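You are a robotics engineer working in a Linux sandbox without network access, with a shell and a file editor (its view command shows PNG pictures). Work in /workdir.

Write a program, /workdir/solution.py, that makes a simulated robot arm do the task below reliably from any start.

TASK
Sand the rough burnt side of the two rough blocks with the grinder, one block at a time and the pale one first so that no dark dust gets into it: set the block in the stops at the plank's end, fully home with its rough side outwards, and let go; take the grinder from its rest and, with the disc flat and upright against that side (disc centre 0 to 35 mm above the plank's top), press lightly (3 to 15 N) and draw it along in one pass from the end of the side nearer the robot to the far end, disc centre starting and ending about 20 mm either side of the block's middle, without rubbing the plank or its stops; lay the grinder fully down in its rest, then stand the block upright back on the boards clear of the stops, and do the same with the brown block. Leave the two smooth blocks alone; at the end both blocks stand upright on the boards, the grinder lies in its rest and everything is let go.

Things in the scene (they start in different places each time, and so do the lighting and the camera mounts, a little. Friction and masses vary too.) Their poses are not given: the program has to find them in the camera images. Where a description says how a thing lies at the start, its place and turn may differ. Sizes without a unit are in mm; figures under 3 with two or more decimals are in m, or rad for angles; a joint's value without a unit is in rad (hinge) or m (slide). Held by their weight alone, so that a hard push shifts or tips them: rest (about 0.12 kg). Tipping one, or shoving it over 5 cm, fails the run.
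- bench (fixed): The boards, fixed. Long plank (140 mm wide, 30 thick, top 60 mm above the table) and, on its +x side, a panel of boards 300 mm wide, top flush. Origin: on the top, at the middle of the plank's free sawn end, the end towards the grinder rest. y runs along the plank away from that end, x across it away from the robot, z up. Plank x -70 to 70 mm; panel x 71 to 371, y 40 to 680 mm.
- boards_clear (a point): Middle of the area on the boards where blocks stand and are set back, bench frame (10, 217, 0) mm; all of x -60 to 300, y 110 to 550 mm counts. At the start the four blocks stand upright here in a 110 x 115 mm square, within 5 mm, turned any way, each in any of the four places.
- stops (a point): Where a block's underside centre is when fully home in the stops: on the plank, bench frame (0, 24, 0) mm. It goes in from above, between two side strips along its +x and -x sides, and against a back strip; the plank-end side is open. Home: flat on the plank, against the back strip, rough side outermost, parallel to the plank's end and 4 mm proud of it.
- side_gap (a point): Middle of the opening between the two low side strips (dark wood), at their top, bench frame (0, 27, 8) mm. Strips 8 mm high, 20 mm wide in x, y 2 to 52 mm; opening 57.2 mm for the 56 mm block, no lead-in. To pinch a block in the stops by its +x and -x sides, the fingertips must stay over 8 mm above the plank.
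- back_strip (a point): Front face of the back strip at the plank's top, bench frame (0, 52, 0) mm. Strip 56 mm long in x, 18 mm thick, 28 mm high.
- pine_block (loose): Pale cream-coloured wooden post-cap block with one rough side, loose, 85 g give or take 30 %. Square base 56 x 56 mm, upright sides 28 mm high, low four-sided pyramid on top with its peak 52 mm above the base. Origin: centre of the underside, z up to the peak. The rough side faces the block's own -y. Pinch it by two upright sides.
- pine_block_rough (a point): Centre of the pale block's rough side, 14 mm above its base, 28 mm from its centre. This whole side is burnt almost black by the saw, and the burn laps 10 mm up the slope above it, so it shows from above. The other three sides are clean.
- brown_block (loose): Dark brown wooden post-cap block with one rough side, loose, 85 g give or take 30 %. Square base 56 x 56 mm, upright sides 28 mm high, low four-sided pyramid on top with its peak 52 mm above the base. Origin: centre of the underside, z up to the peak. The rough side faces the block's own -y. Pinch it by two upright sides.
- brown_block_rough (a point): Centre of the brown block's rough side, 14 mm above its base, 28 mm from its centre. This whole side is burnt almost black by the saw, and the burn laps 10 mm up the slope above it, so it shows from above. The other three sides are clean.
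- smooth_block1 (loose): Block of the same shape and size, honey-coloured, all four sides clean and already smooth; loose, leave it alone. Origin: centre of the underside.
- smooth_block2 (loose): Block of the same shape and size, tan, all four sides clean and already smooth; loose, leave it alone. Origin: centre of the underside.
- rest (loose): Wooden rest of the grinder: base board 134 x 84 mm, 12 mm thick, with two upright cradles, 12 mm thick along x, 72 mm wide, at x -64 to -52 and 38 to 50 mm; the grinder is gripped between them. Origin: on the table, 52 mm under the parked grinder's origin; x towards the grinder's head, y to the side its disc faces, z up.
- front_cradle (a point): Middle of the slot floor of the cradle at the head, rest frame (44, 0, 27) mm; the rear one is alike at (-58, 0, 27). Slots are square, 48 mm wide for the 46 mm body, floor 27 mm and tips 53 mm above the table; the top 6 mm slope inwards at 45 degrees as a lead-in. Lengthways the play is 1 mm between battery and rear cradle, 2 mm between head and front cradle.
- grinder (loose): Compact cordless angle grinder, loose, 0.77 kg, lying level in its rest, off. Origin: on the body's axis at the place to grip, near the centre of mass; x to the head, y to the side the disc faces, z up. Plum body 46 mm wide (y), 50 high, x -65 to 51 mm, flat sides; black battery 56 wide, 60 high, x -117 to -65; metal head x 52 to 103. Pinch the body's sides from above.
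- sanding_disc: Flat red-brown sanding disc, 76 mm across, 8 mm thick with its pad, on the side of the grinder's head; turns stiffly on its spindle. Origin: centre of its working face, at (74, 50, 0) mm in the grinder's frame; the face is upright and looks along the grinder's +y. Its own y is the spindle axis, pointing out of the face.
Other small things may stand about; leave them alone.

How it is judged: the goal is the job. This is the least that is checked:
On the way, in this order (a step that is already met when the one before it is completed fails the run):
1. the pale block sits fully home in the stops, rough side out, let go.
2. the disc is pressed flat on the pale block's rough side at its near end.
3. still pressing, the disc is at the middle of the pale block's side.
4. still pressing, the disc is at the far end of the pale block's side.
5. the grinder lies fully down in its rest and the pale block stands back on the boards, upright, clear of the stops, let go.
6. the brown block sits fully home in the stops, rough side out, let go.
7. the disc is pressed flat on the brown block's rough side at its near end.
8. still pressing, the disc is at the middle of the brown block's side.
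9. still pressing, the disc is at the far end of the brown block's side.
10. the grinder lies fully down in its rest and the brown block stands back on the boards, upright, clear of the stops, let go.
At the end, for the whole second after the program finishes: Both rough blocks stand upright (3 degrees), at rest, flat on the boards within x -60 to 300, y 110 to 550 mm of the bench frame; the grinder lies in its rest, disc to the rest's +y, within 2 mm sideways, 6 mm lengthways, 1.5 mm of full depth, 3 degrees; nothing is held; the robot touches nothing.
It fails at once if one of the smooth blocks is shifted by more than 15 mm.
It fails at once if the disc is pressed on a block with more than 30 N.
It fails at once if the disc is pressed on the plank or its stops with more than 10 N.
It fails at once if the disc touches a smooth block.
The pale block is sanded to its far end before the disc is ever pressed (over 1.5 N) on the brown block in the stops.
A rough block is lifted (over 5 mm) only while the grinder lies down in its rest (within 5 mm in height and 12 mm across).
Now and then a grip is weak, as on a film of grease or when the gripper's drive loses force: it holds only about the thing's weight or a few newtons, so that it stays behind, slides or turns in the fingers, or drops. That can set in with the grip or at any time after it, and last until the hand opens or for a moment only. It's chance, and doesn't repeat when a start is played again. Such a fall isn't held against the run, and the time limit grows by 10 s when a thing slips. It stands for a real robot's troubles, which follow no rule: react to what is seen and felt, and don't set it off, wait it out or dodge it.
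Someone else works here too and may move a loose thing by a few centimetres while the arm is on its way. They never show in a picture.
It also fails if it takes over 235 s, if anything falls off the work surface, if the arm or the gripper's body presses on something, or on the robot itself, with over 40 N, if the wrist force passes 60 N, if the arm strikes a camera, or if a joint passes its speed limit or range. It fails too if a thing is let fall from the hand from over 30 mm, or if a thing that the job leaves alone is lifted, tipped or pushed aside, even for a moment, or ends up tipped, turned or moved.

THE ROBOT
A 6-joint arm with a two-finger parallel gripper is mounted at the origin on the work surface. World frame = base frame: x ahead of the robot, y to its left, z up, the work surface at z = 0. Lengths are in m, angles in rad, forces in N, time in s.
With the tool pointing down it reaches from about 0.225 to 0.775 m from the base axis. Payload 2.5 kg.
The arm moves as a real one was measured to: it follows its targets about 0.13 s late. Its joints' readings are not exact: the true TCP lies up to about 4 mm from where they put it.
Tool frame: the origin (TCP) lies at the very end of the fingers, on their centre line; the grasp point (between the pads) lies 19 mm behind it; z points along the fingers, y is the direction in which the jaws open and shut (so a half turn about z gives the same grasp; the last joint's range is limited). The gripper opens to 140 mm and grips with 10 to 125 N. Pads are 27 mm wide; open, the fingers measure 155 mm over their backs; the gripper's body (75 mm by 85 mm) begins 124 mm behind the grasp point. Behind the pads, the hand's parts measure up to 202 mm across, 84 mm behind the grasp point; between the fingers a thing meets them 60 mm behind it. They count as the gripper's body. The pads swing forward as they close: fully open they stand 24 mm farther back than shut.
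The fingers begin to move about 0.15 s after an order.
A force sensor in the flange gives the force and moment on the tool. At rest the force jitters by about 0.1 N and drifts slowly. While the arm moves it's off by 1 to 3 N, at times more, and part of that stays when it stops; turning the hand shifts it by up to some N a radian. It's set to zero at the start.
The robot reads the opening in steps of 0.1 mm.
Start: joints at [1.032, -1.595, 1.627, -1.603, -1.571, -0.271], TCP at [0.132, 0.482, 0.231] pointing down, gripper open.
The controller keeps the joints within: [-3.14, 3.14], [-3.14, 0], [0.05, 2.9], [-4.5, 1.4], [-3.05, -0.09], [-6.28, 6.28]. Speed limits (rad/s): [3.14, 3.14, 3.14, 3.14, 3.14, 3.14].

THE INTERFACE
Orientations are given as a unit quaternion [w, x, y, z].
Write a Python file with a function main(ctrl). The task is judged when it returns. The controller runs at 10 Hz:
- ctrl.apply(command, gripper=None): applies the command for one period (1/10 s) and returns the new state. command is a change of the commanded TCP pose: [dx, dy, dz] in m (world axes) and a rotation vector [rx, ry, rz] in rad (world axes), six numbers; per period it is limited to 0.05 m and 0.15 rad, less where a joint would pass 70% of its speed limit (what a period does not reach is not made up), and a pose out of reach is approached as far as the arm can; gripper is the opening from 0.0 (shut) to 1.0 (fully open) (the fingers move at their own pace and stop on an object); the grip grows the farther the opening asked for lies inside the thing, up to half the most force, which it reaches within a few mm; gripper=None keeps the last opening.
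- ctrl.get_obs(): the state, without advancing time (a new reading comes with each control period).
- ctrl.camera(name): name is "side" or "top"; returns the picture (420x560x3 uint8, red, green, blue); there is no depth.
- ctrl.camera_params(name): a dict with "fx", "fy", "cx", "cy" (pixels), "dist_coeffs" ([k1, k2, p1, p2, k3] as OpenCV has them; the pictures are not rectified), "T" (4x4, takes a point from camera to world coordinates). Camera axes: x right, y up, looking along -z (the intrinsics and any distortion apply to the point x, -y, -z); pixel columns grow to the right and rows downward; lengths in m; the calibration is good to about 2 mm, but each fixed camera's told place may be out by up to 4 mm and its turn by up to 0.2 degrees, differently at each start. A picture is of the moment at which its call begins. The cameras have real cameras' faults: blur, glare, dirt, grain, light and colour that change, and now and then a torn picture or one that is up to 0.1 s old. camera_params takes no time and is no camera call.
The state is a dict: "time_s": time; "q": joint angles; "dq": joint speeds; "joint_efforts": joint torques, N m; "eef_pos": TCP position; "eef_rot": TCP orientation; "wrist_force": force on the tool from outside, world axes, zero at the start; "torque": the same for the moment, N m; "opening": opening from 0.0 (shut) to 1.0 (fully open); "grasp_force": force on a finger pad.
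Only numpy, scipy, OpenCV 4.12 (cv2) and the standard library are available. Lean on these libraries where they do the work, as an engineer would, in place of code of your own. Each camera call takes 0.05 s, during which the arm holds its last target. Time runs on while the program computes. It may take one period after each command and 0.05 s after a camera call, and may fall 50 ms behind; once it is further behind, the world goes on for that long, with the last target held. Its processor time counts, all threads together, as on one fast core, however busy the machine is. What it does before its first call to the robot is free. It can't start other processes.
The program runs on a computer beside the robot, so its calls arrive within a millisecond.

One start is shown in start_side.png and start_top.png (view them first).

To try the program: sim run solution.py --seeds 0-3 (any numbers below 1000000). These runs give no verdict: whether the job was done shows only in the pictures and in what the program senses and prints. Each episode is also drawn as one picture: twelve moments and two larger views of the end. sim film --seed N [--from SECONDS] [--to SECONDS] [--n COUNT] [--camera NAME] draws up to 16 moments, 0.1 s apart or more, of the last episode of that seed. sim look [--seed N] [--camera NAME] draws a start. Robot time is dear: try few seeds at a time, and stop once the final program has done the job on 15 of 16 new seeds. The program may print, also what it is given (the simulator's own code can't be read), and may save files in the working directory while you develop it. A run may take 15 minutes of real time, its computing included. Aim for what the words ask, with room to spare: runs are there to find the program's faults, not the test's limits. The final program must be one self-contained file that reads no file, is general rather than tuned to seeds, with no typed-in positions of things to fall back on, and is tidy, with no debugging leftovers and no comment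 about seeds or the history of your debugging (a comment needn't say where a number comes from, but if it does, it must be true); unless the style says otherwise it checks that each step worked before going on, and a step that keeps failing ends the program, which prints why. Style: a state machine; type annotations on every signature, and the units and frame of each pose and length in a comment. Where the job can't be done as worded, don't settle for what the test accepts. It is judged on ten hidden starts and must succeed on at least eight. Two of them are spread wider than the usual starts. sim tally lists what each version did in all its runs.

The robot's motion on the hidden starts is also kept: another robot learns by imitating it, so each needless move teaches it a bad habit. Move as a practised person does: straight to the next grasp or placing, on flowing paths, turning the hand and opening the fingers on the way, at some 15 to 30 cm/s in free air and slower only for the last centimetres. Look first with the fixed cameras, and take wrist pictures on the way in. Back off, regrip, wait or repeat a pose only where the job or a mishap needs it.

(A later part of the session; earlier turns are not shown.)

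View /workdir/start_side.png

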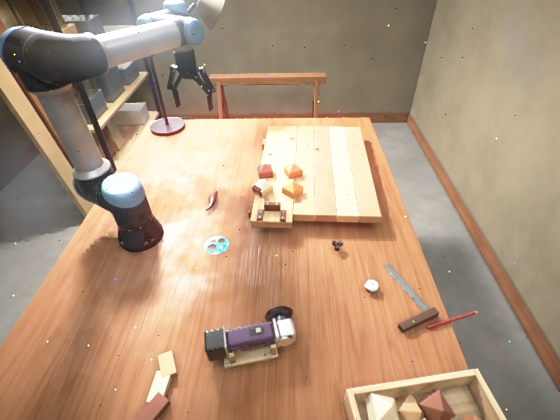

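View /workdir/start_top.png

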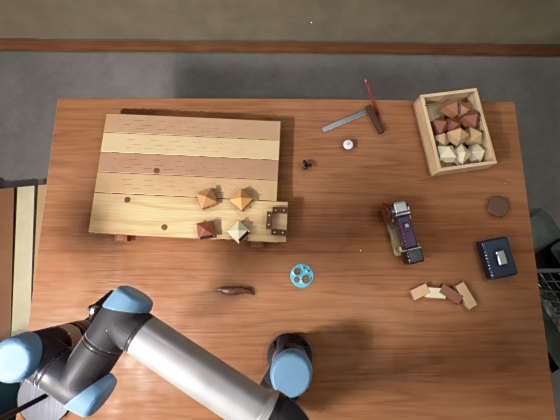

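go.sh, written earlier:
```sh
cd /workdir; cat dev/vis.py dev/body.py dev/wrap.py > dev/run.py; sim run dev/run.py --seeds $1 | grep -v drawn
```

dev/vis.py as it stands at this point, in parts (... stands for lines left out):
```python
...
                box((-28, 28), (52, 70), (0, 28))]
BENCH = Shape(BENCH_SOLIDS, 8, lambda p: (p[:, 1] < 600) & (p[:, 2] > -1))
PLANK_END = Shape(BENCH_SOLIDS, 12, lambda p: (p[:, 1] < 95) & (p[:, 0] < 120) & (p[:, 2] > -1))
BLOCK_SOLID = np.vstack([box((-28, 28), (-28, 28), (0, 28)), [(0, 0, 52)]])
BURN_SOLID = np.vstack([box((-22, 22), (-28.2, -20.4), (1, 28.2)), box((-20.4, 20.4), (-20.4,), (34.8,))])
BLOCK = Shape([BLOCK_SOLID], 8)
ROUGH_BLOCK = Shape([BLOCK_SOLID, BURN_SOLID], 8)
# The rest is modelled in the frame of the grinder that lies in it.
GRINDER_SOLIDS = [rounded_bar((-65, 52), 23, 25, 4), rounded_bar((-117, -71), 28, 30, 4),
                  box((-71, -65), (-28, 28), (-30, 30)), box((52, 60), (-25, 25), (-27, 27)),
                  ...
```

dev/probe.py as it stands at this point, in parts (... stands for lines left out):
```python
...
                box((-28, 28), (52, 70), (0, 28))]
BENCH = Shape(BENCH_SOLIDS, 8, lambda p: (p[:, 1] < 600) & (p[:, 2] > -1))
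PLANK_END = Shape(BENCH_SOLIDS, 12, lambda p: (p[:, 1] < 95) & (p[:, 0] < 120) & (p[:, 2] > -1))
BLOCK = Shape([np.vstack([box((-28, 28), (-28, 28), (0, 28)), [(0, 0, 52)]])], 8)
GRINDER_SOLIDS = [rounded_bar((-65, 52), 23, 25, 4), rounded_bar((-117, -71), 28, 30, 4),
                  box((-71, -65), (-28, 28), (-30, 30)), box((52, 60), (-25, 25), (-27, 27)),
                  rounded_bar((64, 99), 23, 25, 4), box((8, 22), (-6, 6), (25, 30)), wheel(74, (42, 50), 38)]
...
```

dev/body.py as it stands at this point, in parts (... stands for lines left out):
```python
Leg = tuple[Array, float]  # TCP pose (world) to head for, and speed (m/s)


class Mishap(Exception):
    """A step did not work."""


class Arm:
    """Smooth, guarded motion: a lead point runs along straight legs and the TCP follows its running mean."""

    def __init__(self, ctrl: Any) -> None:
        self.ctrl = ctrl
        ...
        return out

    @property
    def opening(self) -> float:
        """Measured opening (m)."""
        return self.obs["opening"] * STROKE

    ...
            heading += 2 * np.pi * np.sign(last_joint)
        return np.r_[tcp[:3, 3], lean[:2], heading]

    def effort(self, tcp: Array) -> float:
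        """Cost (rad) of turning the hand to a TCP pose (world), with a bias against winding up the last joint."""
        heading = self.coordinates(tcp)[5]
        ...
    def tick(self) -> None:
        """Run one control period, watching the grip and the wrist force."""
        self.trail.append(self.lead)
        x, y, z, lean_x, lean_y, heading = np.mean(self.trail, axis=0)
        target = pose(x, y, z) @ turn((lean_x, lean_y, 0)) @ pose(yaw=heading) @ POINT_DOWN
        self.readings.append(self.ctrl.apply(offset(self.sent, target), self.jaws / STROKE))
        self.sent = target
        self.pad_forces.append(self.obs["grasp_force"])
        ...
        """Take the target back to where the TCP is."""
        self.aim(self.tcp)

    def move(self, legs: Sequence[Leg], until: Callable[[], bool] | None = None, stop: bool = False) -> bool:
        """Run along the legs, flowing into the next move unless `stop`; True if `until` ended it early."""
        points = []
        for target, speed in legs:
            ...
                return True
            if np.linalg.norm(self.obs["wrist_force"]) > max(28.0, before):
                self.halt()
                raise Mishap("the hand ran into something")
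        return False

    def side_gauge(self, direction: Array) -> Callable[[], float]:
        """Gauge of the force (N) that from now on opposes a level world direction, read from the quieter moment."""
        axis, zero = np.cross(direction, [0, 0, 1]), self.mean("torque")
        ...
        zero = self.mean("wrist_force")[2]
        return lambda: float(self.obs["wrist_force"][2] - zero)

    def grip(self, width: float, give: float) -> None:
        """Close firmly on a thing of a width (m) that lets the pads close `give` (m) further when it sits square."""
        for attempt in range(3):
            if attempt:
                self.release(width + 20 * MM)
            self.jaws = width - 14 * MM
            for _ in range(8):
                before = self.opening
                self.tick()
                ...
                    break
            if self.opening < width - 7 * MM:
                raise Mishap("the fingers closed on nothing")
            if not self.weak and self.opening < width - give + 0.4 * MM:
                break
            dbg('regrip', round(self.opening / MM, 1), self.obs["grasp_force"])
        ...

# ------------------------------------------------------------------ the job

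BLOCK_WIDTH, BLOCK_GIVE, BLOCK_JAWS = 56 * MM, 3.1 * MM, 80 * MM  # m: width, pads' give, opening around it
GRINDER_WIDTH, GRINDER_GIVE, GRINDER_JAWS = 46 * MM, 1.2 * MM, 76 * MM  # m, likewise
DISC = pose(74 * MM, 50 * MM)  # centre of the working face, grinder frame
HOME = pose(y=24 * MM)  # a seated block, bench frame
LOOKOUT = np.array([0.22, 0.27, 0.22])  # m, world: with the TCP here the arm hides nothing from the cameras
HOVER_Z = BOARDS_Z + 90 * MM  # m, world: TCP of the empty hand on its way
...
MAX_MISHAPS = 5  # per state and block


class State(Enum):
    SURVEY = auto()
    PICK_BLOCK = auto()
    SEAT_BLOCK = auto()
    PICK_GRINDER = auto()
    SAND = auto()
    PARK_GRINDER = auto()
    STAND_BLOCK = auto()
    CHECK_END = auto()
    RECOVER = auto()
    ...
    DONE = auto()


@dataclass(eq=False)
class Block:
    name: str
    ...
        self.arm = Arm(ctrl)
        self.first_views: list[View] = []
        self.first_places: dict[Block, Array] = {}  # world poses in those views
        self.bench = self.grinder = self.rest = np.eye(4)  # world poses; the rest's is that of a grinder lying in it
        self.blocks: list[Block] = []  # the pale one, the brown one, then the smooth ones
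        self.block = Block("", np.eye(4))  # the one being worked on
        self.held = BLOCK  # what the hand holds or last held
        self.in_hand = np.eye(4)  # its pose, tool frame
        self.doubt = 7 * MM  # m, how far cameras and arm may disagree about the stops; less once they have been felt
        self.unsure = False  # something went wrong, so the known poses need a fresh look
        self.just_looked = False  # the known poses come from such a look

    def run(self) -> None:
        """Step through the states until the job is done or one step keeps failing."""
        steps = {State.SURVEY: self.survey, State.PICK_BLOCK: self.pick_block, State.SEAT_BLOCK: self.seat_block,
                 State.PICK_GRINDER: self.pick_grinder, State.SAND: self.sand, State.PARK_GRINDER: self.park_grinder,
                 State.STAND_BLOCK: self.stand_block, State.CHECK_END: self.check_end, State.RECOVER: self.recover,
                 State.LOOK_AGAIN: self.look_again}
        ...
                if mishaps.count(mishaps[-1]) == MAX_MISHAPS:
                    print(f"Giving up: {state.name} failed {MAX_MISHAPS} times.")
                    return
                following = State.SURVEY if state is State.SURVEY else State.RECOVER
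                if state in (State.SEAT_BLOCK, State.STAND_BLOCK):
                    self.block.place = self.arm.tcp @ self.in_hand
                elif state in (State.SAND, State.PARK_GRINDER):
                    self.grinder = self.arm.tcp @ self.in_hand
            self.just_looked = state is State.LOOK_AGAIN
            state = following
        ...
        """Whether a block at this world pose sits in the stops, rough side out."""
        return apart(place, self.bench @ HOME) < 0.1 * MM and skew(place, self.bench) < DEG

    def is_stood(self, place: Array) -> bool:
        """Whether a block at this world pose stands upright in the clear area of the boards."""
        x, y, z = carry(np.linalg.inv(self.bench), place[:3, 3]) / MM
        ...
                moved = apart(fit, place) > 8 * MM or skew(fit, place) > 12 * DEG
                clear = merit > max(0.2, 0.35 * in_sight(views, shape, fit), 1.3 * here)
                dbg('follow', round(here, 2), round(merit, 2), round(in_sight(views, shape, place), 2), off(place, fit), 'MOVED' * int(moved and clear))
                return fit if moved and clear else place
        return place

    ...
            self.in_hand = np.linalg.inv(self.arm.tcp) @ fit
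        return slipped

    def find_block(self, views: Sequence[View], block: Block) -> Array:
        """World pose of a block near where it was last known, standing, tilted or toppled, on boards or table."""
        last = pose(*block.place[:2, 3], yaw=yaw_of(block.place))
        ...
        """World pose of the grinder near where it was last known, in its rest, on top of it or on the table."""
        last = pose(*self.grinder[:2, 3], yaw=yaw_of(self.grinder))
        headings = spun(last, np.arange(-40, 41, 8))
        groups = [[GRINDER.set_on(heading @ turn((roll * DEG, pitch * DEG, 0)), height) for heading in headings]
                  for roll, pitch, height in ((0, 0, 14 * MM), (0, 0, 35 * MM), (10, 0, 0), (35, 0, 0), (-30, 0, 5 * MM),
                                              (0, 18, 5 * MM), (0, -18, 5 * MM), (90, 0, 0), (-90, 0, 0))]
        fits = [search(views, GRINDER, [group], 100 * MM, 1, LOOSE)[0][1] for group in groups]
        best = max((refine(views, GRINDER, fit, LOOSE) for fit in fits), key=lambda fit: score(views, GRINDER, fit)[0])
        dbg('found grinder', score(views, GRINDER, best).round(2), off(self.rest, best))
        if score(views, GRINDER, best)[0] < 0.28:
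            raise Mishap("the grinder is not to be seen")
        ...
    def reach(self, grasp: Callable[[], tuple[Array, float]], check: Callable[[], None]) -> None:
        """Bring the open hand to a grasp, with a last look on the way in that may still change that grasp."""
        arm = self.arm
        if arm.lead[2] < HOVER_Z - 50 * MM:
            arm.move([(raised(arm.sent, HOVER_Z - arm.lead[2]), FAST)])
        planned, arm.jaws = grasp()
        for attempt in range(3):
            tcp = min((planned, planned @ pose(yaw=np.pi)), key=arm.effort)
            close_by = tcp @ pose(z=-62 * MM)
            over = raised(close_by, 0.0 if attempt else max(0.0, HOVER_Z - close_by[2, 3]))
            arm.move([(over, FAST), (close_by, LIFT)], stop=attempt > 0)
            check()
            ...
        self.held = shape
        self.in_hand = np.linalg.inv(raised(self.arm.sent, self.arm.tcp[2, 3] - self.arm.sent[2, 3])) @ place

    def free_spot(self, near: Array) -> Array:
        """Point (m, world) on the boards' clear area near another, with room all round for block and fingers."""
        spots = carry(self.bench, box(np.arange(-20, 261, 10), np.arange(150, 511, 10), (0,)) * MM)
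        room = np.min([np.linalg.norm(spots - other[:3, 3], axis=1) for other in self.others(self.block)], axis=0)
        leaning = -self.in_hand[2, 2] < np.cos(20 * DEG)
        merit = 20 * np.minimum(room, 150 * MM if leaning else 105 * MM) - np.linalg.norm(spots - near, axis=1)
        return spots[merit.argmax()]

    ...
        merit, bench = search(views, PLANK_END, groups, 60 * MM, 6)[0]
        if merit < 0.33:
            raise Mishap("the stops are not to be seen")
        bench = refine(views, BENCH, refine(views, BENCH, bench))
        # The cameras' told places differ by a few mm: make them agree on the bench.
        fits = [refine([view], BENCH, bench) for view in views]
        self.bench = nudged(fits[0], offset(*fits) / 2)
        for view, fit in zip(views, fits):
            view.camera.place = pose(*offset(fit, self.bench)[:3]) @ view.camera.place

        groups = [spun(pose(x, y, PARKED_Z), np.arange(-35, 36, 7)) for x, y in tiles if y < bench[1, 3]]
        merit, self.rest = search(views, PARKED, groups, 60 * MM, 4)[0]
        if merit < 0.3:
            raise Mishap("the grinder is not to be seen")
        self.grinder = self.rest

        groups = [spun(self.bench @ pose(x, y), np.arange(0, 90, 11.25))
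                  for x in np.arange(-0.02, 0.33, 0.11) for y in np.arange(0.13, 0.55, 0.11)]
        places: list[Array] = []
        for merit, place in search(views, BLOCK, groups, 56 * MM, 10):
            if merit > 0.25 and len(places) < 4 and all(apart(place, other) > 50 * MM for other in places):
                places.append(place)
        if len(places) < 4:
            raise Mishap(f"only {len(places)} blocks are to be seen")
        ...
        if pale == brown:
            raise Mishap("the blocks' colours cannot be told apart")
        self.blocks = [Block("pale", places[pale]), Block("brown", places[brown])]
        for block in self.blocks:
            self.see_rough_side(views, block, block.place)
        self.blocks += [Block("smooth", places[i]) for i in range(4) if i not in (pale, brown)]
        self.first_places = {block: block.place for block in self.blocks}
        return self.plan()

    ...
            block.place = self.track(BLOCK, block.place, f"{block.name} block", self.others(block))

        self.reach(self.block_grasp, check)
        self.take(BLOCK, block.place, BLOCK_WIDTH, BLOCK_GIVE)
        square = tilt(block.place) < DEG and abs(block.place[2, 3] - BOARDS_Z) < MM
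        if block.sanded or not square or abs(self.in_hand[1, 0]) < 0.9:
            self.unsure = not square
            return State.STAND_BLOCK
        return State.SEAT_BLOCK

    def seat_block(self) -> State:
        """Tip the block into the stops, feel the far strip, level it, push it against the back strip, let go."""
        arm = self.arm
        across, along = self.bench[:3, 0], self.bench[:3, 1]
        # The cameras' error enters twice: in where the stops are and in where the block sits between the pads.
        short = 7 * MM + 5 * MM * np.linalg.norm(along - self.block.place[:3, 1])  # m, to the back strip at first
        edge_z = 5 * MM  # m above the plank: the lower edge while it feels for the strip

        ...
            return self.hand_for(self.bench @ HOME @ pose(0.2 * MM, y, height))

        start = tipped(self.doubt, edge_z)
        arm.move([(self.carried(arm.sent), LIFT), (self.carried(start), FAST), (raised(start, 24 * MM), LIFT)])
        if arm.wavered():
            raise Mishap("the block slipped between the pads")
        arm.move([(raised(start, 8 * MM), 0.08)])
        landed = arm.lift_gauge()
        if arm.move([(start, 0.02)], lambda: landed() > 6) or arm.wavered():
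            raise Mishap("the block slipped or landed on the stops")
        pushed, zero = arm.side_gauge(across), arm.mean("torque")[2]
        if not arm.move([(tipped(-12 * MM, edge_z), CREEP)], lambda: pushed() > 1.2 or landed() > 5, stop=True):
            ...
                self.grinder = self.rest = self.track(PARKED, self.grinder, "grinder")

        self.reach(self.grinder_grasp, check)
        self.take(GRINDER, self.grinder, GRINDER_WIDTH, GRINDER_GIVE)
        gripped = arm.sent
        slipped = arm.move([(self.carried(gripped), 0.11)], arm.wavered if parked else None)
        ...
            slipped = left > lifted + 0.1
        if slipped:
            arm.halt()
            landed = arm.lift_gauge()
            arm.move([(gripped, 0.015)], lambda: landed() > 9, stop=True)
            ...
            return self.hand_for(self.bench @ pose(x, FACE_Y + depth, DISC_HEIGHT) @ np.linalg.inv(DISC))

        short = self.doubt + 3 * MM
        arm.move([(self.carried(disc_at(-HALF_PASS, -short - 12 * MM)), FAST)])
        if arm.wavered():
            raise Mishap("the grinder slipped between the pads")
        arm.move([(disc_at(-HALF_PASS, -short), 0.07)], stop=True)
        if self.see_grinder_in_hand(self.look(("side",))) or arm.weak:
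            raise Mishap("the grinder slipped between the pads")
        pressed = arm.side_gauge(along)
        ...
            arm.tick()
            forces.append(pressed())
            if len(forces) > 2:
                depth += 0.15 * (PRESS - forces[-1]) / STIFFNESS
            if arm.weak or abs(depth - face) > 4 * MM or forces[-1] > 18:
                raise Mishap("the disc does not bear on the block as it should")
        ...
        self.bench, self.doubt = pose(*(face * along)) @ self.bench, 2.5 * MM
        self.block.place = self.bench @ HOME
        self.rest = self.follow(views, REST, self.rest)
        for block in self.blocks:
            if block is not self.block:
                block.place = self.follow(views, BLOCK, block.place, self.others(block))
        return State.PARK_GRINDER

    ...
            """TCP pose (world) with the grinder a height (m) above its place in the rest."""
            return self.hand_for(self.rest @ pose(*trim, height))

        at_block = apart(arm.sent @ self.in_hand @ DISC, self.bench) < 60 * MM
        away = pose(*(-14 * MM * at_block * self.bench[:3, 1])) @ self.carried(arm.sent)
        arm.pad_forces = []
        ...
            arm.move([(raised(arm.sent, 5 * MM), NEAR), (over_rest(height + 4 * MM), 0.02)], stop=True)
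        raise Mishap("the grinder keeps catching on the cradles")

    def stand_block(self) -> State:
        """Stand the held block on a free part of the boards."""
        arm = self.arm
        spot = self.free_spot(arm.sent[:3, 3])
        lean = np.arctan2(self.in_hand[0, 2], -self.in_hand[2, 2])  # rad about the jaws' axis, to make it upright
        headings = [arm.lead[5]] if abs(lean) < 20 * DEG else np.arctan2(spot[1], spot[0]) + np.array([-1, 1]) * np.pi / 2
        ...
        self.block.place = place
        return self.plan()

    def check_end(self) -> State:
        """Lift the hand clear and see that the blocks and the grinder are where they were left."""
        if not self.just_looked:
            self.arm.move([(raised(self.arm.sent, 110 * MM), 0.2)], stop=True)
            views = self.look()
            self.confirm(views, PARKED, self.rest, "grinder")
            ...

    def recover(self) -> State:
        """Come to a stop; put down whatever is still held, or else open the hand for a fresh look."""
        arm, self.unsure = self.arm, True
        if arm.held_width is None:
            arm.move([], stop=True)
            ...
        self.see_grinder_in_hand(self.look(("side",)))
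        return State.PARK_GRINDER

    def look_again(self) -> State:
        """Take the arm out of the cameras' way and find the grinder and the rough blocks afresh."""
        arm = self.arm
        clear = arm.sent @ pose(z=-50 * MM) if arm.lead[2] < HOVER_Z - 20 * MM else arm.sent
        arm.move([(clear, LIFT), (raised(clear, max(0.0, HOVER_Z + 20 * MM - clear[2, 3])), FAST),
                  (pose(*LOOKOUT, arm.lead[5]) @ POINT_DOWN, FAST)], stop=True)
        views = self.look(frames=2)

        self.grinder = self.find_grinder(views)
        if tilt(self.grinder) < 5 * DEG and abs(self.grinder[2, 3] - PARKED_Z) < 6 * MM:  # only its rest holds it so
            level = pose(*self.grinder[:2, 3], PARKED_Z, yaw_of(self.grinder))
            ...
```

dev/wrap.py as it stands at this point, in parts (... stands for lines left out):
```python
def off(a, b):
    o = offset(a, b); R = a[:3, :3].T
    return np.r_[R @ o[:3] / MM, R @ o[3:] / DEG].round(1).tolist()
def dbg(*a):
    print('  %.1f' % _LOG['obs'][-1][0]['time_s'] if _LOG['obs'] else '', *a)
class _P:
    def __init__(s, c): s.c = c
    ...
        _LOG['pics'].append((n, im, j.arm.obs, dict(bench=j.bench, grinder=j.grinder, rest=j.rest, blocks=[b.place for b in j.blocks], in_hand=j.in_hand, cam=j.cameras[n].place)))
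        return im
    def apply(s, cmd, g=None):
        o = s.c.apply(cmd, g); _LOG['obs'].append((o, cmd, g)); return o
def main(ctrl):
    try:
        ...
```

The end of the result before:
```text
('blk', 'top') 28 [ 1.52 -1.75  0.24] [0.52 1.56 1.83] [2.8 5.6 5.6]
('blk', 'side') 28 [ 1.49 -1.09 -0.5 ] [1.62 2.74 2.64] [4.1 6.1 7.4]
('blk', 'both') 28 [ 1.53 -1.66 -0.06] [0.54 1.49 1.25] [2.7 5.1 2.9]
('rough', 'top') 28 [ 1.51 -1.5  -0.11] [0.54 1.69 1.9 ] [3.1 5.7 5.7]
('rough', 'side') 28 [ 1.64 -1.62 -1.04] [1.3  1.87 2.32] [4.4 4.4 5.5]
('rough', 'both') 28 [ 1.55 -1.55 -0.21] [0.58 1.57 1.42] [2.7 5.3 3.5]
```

```bash
cd /workdir; python3 - <<'E'
s=open('dev/vis.py').read()
a=s.index('BLOCK_SOLID = '); b=s.index('# The rest is modelled')
s=s[:a]+'BLOCK = Shape([np.vstack([box((-28, 28), (-28, 28), (0, 28)), [(0, 0, 52)]])], 8)\n'+s[b:]
open('dev/vis.py','w').write(s)

s=open('dev/body.py').read()
def rep(a,b,n=1):
    global s
    assert s.count(a)>=1,a
    s=s.replace(a,b)
def between(a,b,new):
    global s
    i=s.index(a); j=s.index(b,i); s=s[:i]+new+s[j:]

# arm
rep('''        x, y, z, lean_x, lean_y, heading = np.mean(self.trail, axis=0)
        target = pose(x, y, z) @ turn((lean_x, lean_y, 0)) @ pose(yaw=heading) @ POINT_DOWN
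''','''        target = self.pose_at(np.mean(self.trail, axis=0))
''')
rep('''    def effort(''','''    @staticmethod
    def pose_at(coordinates: Array) -> Array:
        """TCP pose (world) of lead coordinates."""
        x, y, z, lean_x, lean_y, heading = coordinates
        return pose(x, y, z) @ turn((lean_x, lean_y, 0)) @ pose(yaw=heading) @ POINT_DOWN

    def effort(''')
rep('''    @property
    def opening(''','''    @property
    def ahead(self) -> Array:
        """TCP pose (world) of the lead point, where the TCP would come to rest."""
        return self.pose_at(self.lead)

    @property
    def opening(''')
rep('''    def move(self, legs: Sequence[Leg], until: Callable[[], bool] | None = None, stop: bool = False) -> bool:
        """Run along the legs, flowing into the next move unless `stop`; True if `until` ended it early."""''',
'''    def move(self, legs: Sequence[Leg], until: Callable[[], bool] | None = None, stop: bool = False,
             mind_grip: bool = False) -> bool:
        """Run along the legs, flowing into the next move unless `stop`; True if `until` ended it early."""''')
rep('''                raise Mishap("the hand ran into something")
''','''                raise Mishap("the hand ran into something")
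            if mind_grip and self.wavered():
                raise Mishap("it slipped between the pads")
''')
rep('''        for attempt in range(3):
            if attempt:
                self.release(width + 20 * MM)
''','''        for attempt in range(3):
            if attempt:  # close again off centre, so that one pad sweeps a thing square that friction held askew
                self.lead = self.coordinates(self.ahead @ pose(y=(4 if attempt == 1 else -6) * MM))
                self.release(width + 22 * MM)
''')
rep('''self.opening < width - give + 0.4 * MM:''','''self.opening < width - give + slack:''')
rep('''    def grip(self, width: float, give: float) -> None:
        """Close firmly on a thing of a width (m) that lets the pads close `give` (m) further when it sits square."""''',
'''    def grip(self, width: float, square: float) -> None:
        """Close firmly on a thing of a width (m); an opening (m) below `square` shows it lies flat on the pads."""''')
rep("self.opening < width - give + slack:","self.opening < square:")
rep('''BLOCK_WIDTH, BLOCK_GIVE, BLOCK_JAWS = 56 * MM, 3.1 * MM, 80 * MM  # m: width, pads' give, opening around it
GRINDER_WIDTH, GRINDER_GIVE, GRINDER_JAWS = 46 * MM, 1.2 * MM, 76 * MM  # m, likewise''',
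'''# m: a thing's width, the most that the opening reads when it is gripped square, and the opening to pass around it
BLOCK_WIDTH, BLOCK_SQUARE, BLOCK_JAWS = 56 * MM, 53.35 * MM, 80 * MM
GRINDER_WIDTH, GRINDER_SQUARE, GRINDER_JAWS = 46 * MM, 45.45 * MM, 76 * MM''')
between('    def take(','    def free_spot','''    def take(self, shape: Shape, place: Array, width: float, square: float) -> Array:
        """Grip a thing at a world pose (widths in m, as for Arm.grip); returns its world pose between the pads."""
        arm = self.arm
        self.held, self.in_hand, self.shaky = shape, np.linalg.inv(arm.ahead) @ place, False
        arm.grip(width, square)
        # The closing pads swing forward and push the hand up a little.
        self.in_hand = pose(z=arm.tcp[2, 3] - arm.ahead[2, 3]) @ self.in_hand
        return raised(arm.ahead @ self.in_hand, arm.tcp[2, 3] - arm.ahead[2, 3])

''')
rep("        self.in_hand = np.eye(4)  # its pose, tool frame\n","        self.in_hand = np.eye(4)  # its pose, tool frame\n        self.shaky = False  # it may have shifted from that pose, so it is put down slowly\n")
rep('''        if arm.lead[2] < HOVER_Z - 50 * MM:
            arm.move([(raised(arm.sent, HOVER_Z - arm.lead[2]), FAST)])
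        planned, arm.jaws = grasp()
''','''        planned, jaws = grasp()
        tcp = min((planned, planned @ pose(yaw=np.pi)), key=lambda option: skew(option, arm.ahead))
        if apart(tcp, arm.ahead) < 15 * MM and skew(tcp, arm.ahead) < 5 * DEG:  # the fingers are around it already
            arm.move([(tcp, 0.03)], stop=True)
            return
        if arm.lead[2] < HOVER_Z - 50 * MM:
            arm.move([(raised(arm.ahead, HOVER_Z - arm.lead[2]), FAST)])
        arm.jaws = jaws
''')
rep("150 * MM if leaning else 105 * MM","150 * MM if leaning else 100 * MM")
# survey
rep('''        bench = refine(views, BENCH, refine(views, BENCH, bench))
''','''        bench = refine(views, BENCH, bench)
''')
rep('''        fits = [refine([view], BENCH, bench) for view in views]
''','''        fits = [search([view], PLANK_END, [[bench]], 12 * MM, 1, SHIFT)[0][1] for view in views]
        fits = [refine([view], BENCH, refine([view], BENCH, fit)) for view, fit in zip(views, fits)]
''')
rep('''        merit, self.rest = search(views, PARKED, groups, 60 * MM, 4)[0]''','''        merit, place = search(views, PARKED, groups, 60 * MM, 4)[0]''')
rep('''        self.grinder = self.rest

        groups''','''        self.grinder = self.rest = settle(views, PARKED, place)

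        groups''')
rep("places.append(place)","places.append(settle(views, BLOCK, place))")
rep("return fit if moved and clear else place","return settle(views, shape, fit) if moved and clear else place")
rep('''        self.take(BLOCK, block.place, BLOCK_WIDTH, BLOCK_GIVE)
        square = tilt(block.place) < DEG and abs(block.place[2, 3] - BOARDS_Z) < MM
        if block.sanded or not square or abs(self.in_hand[1, 0]) < 0.9:
            self.unsure = not square
            return State.STAND_BLOCK
        return State.SEAT_BLOCK
''','''        standing = tilt(block.place) < DEG and abs(block.place[2, 3] - BOARDS_Z) < MM
        to_seat = standing and not block.sanded and not self.in_stops(block.place)
        block.place = self.take(BLOCK, block.place, BLOCK_WIDTH, BLOCK_SQUARE if to_seat else STROKE)
        self.shaky = self.unsure = not standing
        return State.SEAT_BLOCK if to_seat and abs(self.in_hand[1, 0]) > 0.9 else State.STAND_BLOCK
''')
rep('''    def is_stood(''','''    def in_stops(self, place: Array) -> bool:
        """Whether a block at this world pose stands between the side strips, whichever way round."""
        return apart(place, self.bench @ HOME) < 25 * MM

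    def is_stood(''')
rep("short = 7 * MM + 5 * MM","short = 8 * MM + 4 * MM")
between("        arm.move([(self.carried(arm.sent), LIFT), (self.carried(start)","        landed = arm.lift_gauge()",'''        arm.move([(self.carried(arm.ahead), LIFT), (self.carried(start), FAST), (raised(start, 24 * MM), LIFT),
                  (raised(start, 8 * MM), 0.08)], mind_grip=True)
''')
rep('''lambda: landed() > 6) or arm.wavered():
            raise Mishap("the block slipped or landed on the stops")''','''lambda: landed() > 6, mind_grip=True):
            raise Mishap("the block landed on the stops")''')
between("        self.take(GRINDER,","    def sand(",'''        self.grinder = self.take(GRINDER, self.grinder, GRINDER_WIDTH, GRINDER_SQUARE if parked else STROKE)
        if not parked:
            self.shaky = self.unsure = True
            return State.PARK_GRINDER
        self.rest, gripped = self.grinder, arm.ahead
        if arm.move([(self.carried(gripped), 0.11)], arm.wavered) or not self.came_along(self.look(("side",))):
            arm.halt()
            landed = arm.lift_gauge()
            arm.move([(gripped, 0.014)], lambda: landed() > 10, stop=True)
            arm.release(GRINDER_JAWS)
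            raise Mishap("the grinder slid between the pads as it was lifted", State.PICK_GRINDER)
        return State.SAND

''')
rep('''    def find_block(''','''    def came_along(self, views: Sequence[View]) -> bool:
        """Whether the grinder shows in the rising hand rather than in its rest; a picture may be a little old."""
        risen = (self.arm.tcp @ self.in_hand)[2, 3] - self.rest[2, 3]
        left, lifted = (score(views, GRINDER, self.rest, box((0,), (-2 * MM, 0, 2 * MM), heights)).max()
                        for heights in ((0,), risen - np.arange(0, 13, 3) * MM))
        dbg('lift', round(risen / MM), round(left, 2), round(lifted, 2))
        return lifted > left - 0.05

    def find_block(''')
rep('''class Mishap(Exception):
    """A step did not work."""
''','''class Mishap(Exception):
    """A step did not work; `resume` is the state that deals with it."""

    def __init__(self, reason: str, resume: State = State.RECOVER) -> None:
        super().__init__(reason)
        self.resume = resume
''')
i=s.index('class State(Enum)'); j=s.index('@dataclass(eq=False)'); st=s[i:j]; s=s[:i]+s[j:]
rep('class Mishap(',st+'class Mishap(')
between("                following = State.SURVEY if","            self.just_looked =",'''                following = State.SURVEY if state is State.SURVEY else mishap.resume
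                if state in (State.SEAT_BLOCK, State.STAND_BLOCK):
                    self.block.place = self.arm.tcp @ self.in_hand
                elif state in (State.SAND, State.PARK_GRINDER):
                    self.grinder = self.arm.tcp @ self.in_hand
''')
between("        arm.move([(self.carried(disc_at(","        if self.see_grinder_in_hand(self.look",'''        arm.move([(self.carried(disc_at(-HALF_PASS, -short - 12 * MM)), FAST), (disc_at(-HALF_PASS, -short), 0.07)],
                 stop=True, mind_grip=True)
''')
rep("depth += 0.15 *","depth += 0.22 *")
between("        at_block = apart(","    def stand_block",'''        at_block = apart(arm.ahead @ self.in_hand @ DISC, self.bench) < 70 * MM
        arm.move([(pose(*(-14 * MM * at_block * self.bench[:3, 1])) @ self.carried(arm.ahead), 0.09)])
        arm.pad_forces.clear()  # the pressing itself changed them
        arm.move([(self.carried(over_rest(0)), FAST)])
        self.shaky |= arm.wavered()
        arm.move([] if self.shaky else [(over_rest(39 * MM), 0.07)], stop=True)
        views = self.look(("side",))
        self.shaky |= self.see_grinder_in_hand(views)
        if self.unsure:
            merit, seen = search(views, REST, [spun(self.rest, np.arange(-24, 25, 6))], 60 * MM, 3)[0]
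            seen = settle(views, REST, seen)
            dbg('rest', round(merit, 2), off(self.rest, seen))
            if merit > 0.25 and (apart(seen, self.rest) > 6 * MM or skew(seen, self.rest) > 4 * DEG):
                self.rest = seen
        if self.shaky:
            arm.move([(self.carried(over_rest(0)), NEAR), (over_rest(39 * MM), NEAR)], stop=True)
        for _ in range(6):
            zero_force, zero_moment, landed = arm.mean("wrist_force"), arm.mean("torque"), arm.lift_gauge()
            speeds = (0.015, 0.015) if self.shaky else (0.022, 0.032)
            arm.move([(over_rest(22 * MM), speeds[0]), (over_rest(8 * MM), speeds[1]), (over_rest(1.5 * MM), 0.013),
                      (over_rest(-10 * MM), 0.007)], lambda: landed() > 8.5, stop=True)
            height = arm.tcp[2, 3] - over_rest(0)[2, 3]
            dbg('parked', off(over_rest(0), arm.tcp), round(landed(), 1))
            if height < 9 * MM:
                self.unsure |= abs(height) > 6 * MM
                arm.release(GRINDER_JAWS)
                self.grinder = self.rest
                return self.plan()
            self.shaky = True
            trim += self.way_off_cradle(zero_force, zero_moment)
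            arm.move([(raised(arm.ahead, 5 * MM), NEAR), (over_rest(height + 4 * MM), 0.02)], stop=True)
        self.unsure = True
        raise Mishap("the grinder keeps catching on the cradles")

''')
rep('''    def free_spot(''','''    def way_off_cradle(self, zero_force: Array, zero_moment: Array) -> Array:
        """Shift (m, rest frame) that frees a grinder caught on a cradle, from where the wrist feels the touch."""
        arm, axes = self.arm, self.rest[:3, :3]
        arm.move([(raised(arm.tcp, -0.6 * MM), CREEP)], stop=True)
        for _ in arm.readings.copy():
            arm.tick()
        force = (arm.mean("wrist_force") - zero_force) @ axes
        lever = (carry(arm.tcp, np.array([0, 0, -SENSOR_LEVER])) - carry(arm.tcp @ self.in_hand, UNDERSIDE)) @ axes
        moment = (arm.mean("torque") - zero_moment) @ axes + np.cross(lever, force)
        x, y = np.array([-moment[1], moment[0]]) / max(force[2], 3.0)  # m from the middle of the underside
        dbg('caught', force.round(1), round(x / MM), round(y / MM))
        # Battery or head on a cradle: move that end outwards. Body on a cradle's tip: move away from the tip.
        return 2 * MM * np.array([np.sign(x) * (abs(x) > 25 * MM), -np.sign(y) * (abs(y) > 12 * MM)])

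    def free_spot(''')
rep("HOME = pose(","UNDERSIDE = np.array([0, 0, -25 * MM])  # m, grinder frame: where its body meets the cradles\nHOME = pose(")
between("        spot = self.free_spot(","    def check_end",'''        spot = self.free_spot(arm.ahead[:3, 3])
        lean = np.arctan2(self.in_hand[0, 2], -self.in_hand[2, 2])  # rad about the jaws' axis, to make it upright
        radial = np.arctan2(spot[1], spot[0])  # a leaning hand leans across this direction, where the arm has room
        headings = [arm.lead[5]] if abs(lean) < 20 * DEG else [radial - np.pi / 2, radial + np.pi / 2]
        hand = min((pose(yaw=heading) @ POINT_DOWN @ turn((0, np.clip(lean, -52 * DEG, 52 * DEG), 0))
                    for heading in headings), key=arm.effort)
        place = BLOCK.set_on(moved_to(hand @ self.in_hand, spot), BOARDS_Z)
        down = self.hand_for(place)
        if apart(self.carried(arm.ahead), self.carried(down)) > 8 * MM or skew(arm.ahead, down) > 5 * DEG:
            arm.move([(self.carried(arm.ahead), 0.12), (self.carried(down), FAST)])
        arm.move([(raised(down, 24 * MM), LIFT)])
        self.shaky |= arm.wavered()
        arm.move([(raised(down, 15 * MM if self.shaky else 7 * MM), 0.08)])
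        self.shaky |= arm.wavered()
        landed = arm.lift_gauge()
        # A weak grip lets the block ride up the pads unfelt, so the way down is cut short before the tips land.
        lowest = -10 * MM if self.unsure and not arm.weak else -3 * MM
        felt = arm.move([(raised(down, 1.2 * MM), 0.013 if self.shaky else 0.02), (raised(down, lowest), 0.006)],
                        lambda: landed() > 4.5, stop=True)
        dbg('stood', off(down, arm.tcp), round(landed(), 1))
        self.unsure |= apart(arm.tcp, down) > 6 * MM or not (felt or arm.wavered())
        arm.release(BLOCK_JAWS)
        self.block.place = place
        return self.plan()

''')
rep('''        leaning = -self''','''        if not self.block.sanded and not self.unsure and self.is_stood(self.picked_at):
            spots = np.vstack([spots, self.picked_at[:3, 3]])
            room = np.append(room, np.inf)
        leaning = -self''')
rep("        self.shaky = self.unsure = not standing\n","        self.picked_at = block.place\n        self.shaky = self.unsure = not standing\n")
rep("        self.shaky = False  #","        self.picked_at = np.eye(4)  # world pose from which the last block was lifted\n        self.shaky = False  #")
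between("        arm, self.unsure = self.arm, True","    def look_again",'''        arm, self.shaky = self.arm, True
        if arm.held_width is None:
            self.unsure = True
            arm.move([], stop=True)
            arm.release(max(arm.opening, BLOCK_WIDTH + 12 * MM))
            return State.LOOK_AGAIN
        if self.held is BLOCK:
            self.unsure |= not arm.wavered()
            return State.STAND_BLOCK
        if not arm.weak:
            arm.move([], stop=True)
            self.see_grinder_in_hand(self.look(("side",)))
        return State.PARK_GRINDER

''')
between("        self.grinder = self.find_grinder(views)","        for block in self.blocks:\n            if block is not self.block:\n                block.place = self.follow(views, BLOCK, block.place, self.others(block))\n        block =",'''        parked = self.follow(views, PARKED, self.rest)
        if self.held is BLOCK and self.is_parked() and support(views, PARKED, parked) > 0.3:
            self.grinder = self.rest = parked
        else:
            self.grinder = self.find_grinder(views)
            if abs(self.grinder[2, 0]) < np.sin(4 * DEG) and abs(self.grinder[2, 3] - PARKED_Z) < 8 * MM:
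                level = pose(*self.grinder[:2, 3], PARKED_Z, yaw_of(self.grinder))  # only its rest holds it so
                self.grinder = self.rest = settle(views, PARKED, level)
            else:
                self.rest = self.follow(views, REST, self.rest)

''')
between("        groups = [[GRINDER.set_on(","        dbg('found grinder'",'''        postures = ((0, 0, 14), (0, 0, 35), (10, 0, 0), (-20, 0, 5), (0, 18, 5), (0, -18, 5))  # roll, pitch, mm up
        groups = [[GRINDER.set_on(heading @ turn((roll * DEG, pitch * DEG, 0)), height * MM) for heading in headings]
                  for roll, pitch, height in postures]
        fits = [settle(views, GRINDER, search(views, GRINDER, [group], 100 * MM, 1, LOOSE)[0][1], LOOSE)
                for group in groups]
        best = max(fits, key=lambda fit: score(views, GRINDER, fit)[0])
''')
rep("clear = arm.sent @ pose(z=-50 * MM) if arm.lead[2] < HOVER_Z - 20 * MM else arm.sent","clear = arm.ahead @ pose(z=-50 * MM) if arm.lead[2] < HOVER_Z - 20 * MM else arm.ahead")
rep("raised(self.arm.sent, 110","raised(self.arm.ahead, 110")
open('dev/body.py','w').write(s)
s=open('dev/vis.py').read()
s=s.replace("LOOSE = ","SHIFT = freedom((20, 20, 0), (0, 0, 0))\nLOOSE = ")
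open('dev/vis.py','w').write(s)

s=open('dev/wrap.py').read()
s=s.replace('''def dbg(*a):
''','''_st = {'name': '', 'n': 0, 'count': {}, 'open': 0, 'op': 0}
def dbg(*a):
    if a[0] in State.__members__:
        _st['name'] = a[0]; _st['n'] = 0; _st['count'][a[0]] = _st['count'].get(a[0], 0) + 1
''')
s=s.replace('''        o = s.c.apply(cmd, g);''','''        j = _job[0]; _st['n'] += 1
        for kind, st, cnt, n, arg in _faults():
            if (st, cnt, n) == (_st['name'], _st['count'].get(st), _st['n']):
                dbg('>>> INJECT', kind, arg)
                if kind == 'drop': _st['open'], _st['op'] = 3, j.arm.opening + .008
                if kind == 'loosen': _st['open'], _st['op'] = arg, j.arm.opening + (.0016 if j.held is GRINDER else .0035)
                if kind == 'block': j.block.place = nudged(j.block.place, np.array(arg) * [MM, MM, MM, DEG, DEG, DEG])
                if kind == 'grinder': j.grinder = j.rest = nudged(j.rest, np.array(arg) * [MM, MM, MM, DEG, DEG, DEG])
                if kind == 'rest': j.rest = nudged(j.rest, np.array(arg) * [MM, MM, MM, DEG, DEG, DEG])
        if _st['open']:
            _st['open'] -= 1; g = _st['op'] / STROKE
        o = s.c.apply(cmd, g);''')
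s=s.replace('''class _P:''','''def _name(): return '%06d' % int(abs(_LOG['params']['top']['T'][0, 3]) * 1e8 % 1e6)
def _faults(): return FAULTS.get(_name(), [])
class _P:''')
open('dev/wrap.py','w').write(s)
E
cat > dev/faults.py <<'E'
FAULTS = {
 '555845': [('block','PICK_BLOCK',1,1,(30,-20,0,0,0,15)),('grinder','PICK_GRINDER',1,1,(-25,25,0,0,0,8)),('drop','STAND_BLOCK',1,9,0),('drop','SEAT_BLOCK',2,22,0)],
 '944080': [('drop','SAND',1,6,0)],
 '020209': [('drop','SEAT_BLOCK',1,31,0),('drop','PARK_GRINDER',1,14,0)],
}
E
sed -i 's#dev/body.py dev/wrap.py#dev/body.py dev/faults.py dev/wrap.py#' dev/go.sh
cat > dev/show.sh <<'E'
grep -v -E "follow.*\] $|printed|in hand|^ +[0-9.]* ?[A-Z_]+$|plank|lift | pass " dev/out.txt | cut -c1-200
E
sh dev/go.sh 0,1,2,5 > dev/out.txt; sh dev/show.sh
```

```text
seed 0: ran (94.62 s, 2.82 s of it while the program computed)
  peaks (forces smoothed over 0.04 s; joint_speed as a share of its limit): {'wrist_N': 12.84, 'joint_speed': 0.5}
     burn pale [-0.05  0.02  0.04  1.68]
     burn brown [ 0.02 -0.03 -0.01  0.74]
     >>> INJECT block (30, -20, 0, 0, 0, 15)
      2.7 follow -0.04 0.48 1.0 [-33.5, -11.4, 0.0, 0.0, 0.0, -14.9] MOVED
      3.0 follow -0.03 0.21 0.54 [-33.8, -11.2, 0.0, 0.0, 0.0, -14.8] MOVED
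      10.2 strip 1.9 2.6 0.5
      12.0 back 1.4 12.0 9.8
      12.9 >>> INJECT grinder (-25, 25, 0, 0, 0, 8)
      14.8 follow -0.03 0.57 0.83 [18.2, -30.8, 0.0, 0.0, 0.0, -8.5] MOVED
      15.1 follow -0.02 0.45 0.77 [18.0, -30.1, 0.0, 0.0, 0.0, -7.9] MOVED
      22.5 face 2.0 6.0
      29.7 parked [-0.2, -0.1, -1.5, 0.0, -0.0, 0.0] 13.0
      34.0 >>> INJECT drop 0
    34.6 s, STAND_BLOCK: it slid out of the fingers
      37.8 found block 0.66 [102.7, 57.5, 38.4, 41.3, 152.0, 62.7] 135
      46.7 stood [7.0, 0.1, -5.4, -0.0, 0.0, 0.0] 8.8
      50.2 found block 0.54 [227.0, 128.3, 0.0, 0.0, 0.0, -167.6] 0
      57.5 >>> INJECT drop 0
    57.7 s, SEAT_BLOCK: it slipped between the pads
      59.9 stood [0.1, 0.1, -12.6, -0.0, 0.0, 0.0] 8.8
      62.4 found block 0.58 [-39.5, 147.2, 0.0, 0.0, 0.0, 0.5] 0
      62.4 burn brown [ 0.6   0.02 -0.01  0.02]
      70.2 strip -0.2 5.2 1.6
      71.3 back -3.6 8.0 6.2
      78.4 face -0.1 5.2
      85.8 parked [-0.1, -0.1, 0.0, 0.0, -0.0, 0.0] 12.7
      92.0 stood [0.1, 0.0, -0.1, -0.0, 0.0, -0.0] 6.7
    Both blocks sanded and stood back after 93.2 s.
    log 555845
seed 1: ran (67.43 s, 1.03 s of it while the program computed)
  peaks (forces smoothed over 0.04 s; joint_speed as a share of its limit): {'wrist_N': 13.12, 'joint_speed': 0.54}
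     burn pale [ 1.52  0.   -0.01  0.  ]
     burn brown [0.02 0.04 0.45 0.06]
      8.0 strip 4.0 2.6 0.3
      9.3 back -2.5 8.8 10.7
      16.4 face -1.2 6.3
      23.3 parked [-0.1, -0.0, -0.0, 0.0, -0.0, -0.0] 14.9
      29.6 stood [0.0, -0.1, -0.3, 0.0, 0.0, 0.0] 9.0
    32.8 s, SEAT_BLOCK: it slipped between the pads
      35.2 stood [0.0, -0.0, 2.7, 0.0, -0.0, -0.0] 1.4
    36.5 s, SEAT_BLOCK: it slipped between the pads
      38.7 stood [0.2, 0.0, 1.7, 0.0, 0.0, -0.0] 4.5
      43.2 strip 0.6 7.6 2.0
      45.1 back 2.6 14.5 2.8
      51.9 face 0.0 5.7
      58.7 parked [-0.1, -0.1, 0.0, 0.0, -0.0, -0.0] 13.5
      64.8 stood [0.0, -0.0, 0.0, 0.0, 0.0, 0.0] 8.5
    Both blocks sanded and stood back after 66.0 s.
    log 052598
seed 2: ran (98.74 s, 2.79 s of it while the program computed)
  peaks (forces smoothed over 0.04 s; joint_speed as a share of its limit): {'wrist_N': 13.84, 'joint_speed': 0.5}
     burn pale [ 0.11 -0.01  0.86  0.01]
     burn brown [0.1  0.02 0.83 0.06]
      7.9 >>> INJECT drop 0
    8.1 s, SEAT_BLOCK: it slipped between the pads
    8.5 s, STAND_BLOCK: it slid out of the fingers
      11.1 found block 0.63 [-5.7, 8.4, 5.9, 4.9, 7.2, 0.1] 9
      11.1 burn pale [ 2.48  0.87 -0.01  0.02]
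      20.2 stood [-0.0, 0.3, -3.9, -0.1, 0.0, 0.0] 10.8
      22.9 found block 0.64 [62.7, 152.7, 1.4, 8.0, -0.3, 1.1] 8
      22.9 burn pale [ 2.49  0.1  -0.   -0.  ]
      30.7 stood [-0.0, 0.0, -4.7, 0.0, 0.0, 0.0] 5.0
      33.4 found block 0.66 [62.8, 148.2, 0.0, 0.0, 0.0, 1.7] 0
      33.4 burn pale [ 2.55  0.07 -0.    0.01]
      41.7 strip -1.3 4.0 1.1
      43.1 back -0.0 8.1 9.9
      50.4 face -1.2 4.9
      55.1 >>> INJECT drop 0
      55.4 parked [-0.3, -0.1, -38.2, 0.0, -0.1, 0.0] 8.5
    55.7 s, PARK_GRINDER: the hand ran into something
      60.7 parked [-0.1, -0.0, -1.7, -0.0, -0.0, -0.0] 15.6
      67.8 stood [-0.0, -0.0, 2.6, 0.0, 0.0, -0.0] 2.2
      74.1 strip 0.1 2.8 2.4
      76.1 back 2.0 15.1 4.8
      82.8 face -2.3 5.1
      89.9 parked [-0.1, -0.0, -0.0, -0.0, -0.0, 0.0] 15.0
      96.1 stood [-0.0, -0.1, -0.3, 0.0, 0.0, 0.0] 8.2
    Both blocks sanded and stood back after 97.3 s.
    log 020209
seed 5: ran (95.53 s, 4.18 s of it while the program computed)
  peaks (forces smoothed over 0.04 s; joint_speed as a share of its limit): {'wrist_N': 12.93, 'joint_speed': 0.52}
     burn pale [1.46 0.   0.04 0.02]
     burn brown [0.05 0.03 0.54 0.07]
      8.8 strip 4.1 3.0 1.4
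      10.1 back -2.5 10.0 2.9
      15.6 >>> INJECT drop 0
    15.8 s, SAND: it slipped between the pads
    16.2 s, PARK_GRINDER: it slid out of the fingers
      19.9 found grinder [0.55] [-53.9, 122.2, -21.6, 6.1, 0.8, 6.0]
      19.9 found block 0.45 [0.6, 24.6, 0.0, 0.0, 0.0, -1.9] 0
      19.9 burn pale [2.15 0.   0.   0.03]
      28.8 rest 0.27 [0.0, 0.1, -0.0, -0.0, 0.0, 0.8]
      32.3 parked [0.5, 0.1, -6.4, -0.0, 0.0, 0.0] 13.3
      36.1 found grinder [0.54] [-1.1, 0.7, -3.5, -2.9, -0.4, 0.1]
      36.1 found block 0.42 [1.4, 24.2, 0.0, 0.0, 0.0, -3.2] 0
      36.1 burn pale [2.05 0.   0.   0.03]
      47.0 face 0.9 6.8
      54.5 parked [0.0, -0.0, -0.0, 0.0, -0.0, -0.0] 15.6
      61.0 stood [0.0, -0.1, -0.2, 0.0, -0.0, 0.0] 8.6
      64.2 regrip 53.5 61.79675839841366
      68.9 strip 0.2 1.5 0.9
      71.2 back 4.4 15.9 9.9
      78.7 face -0.1 5.7
      86.3 parked [-0.0, -0.0, 0.0, 0.0, -0.0, 0.0] 14.1
      92.9 stood [-0.0, -0.1, -0.1, 0.0, -0.0, 0.0] 8.5
    Both blocks sanded and stood back after 94.1 s.
    log 944080
4 run
```

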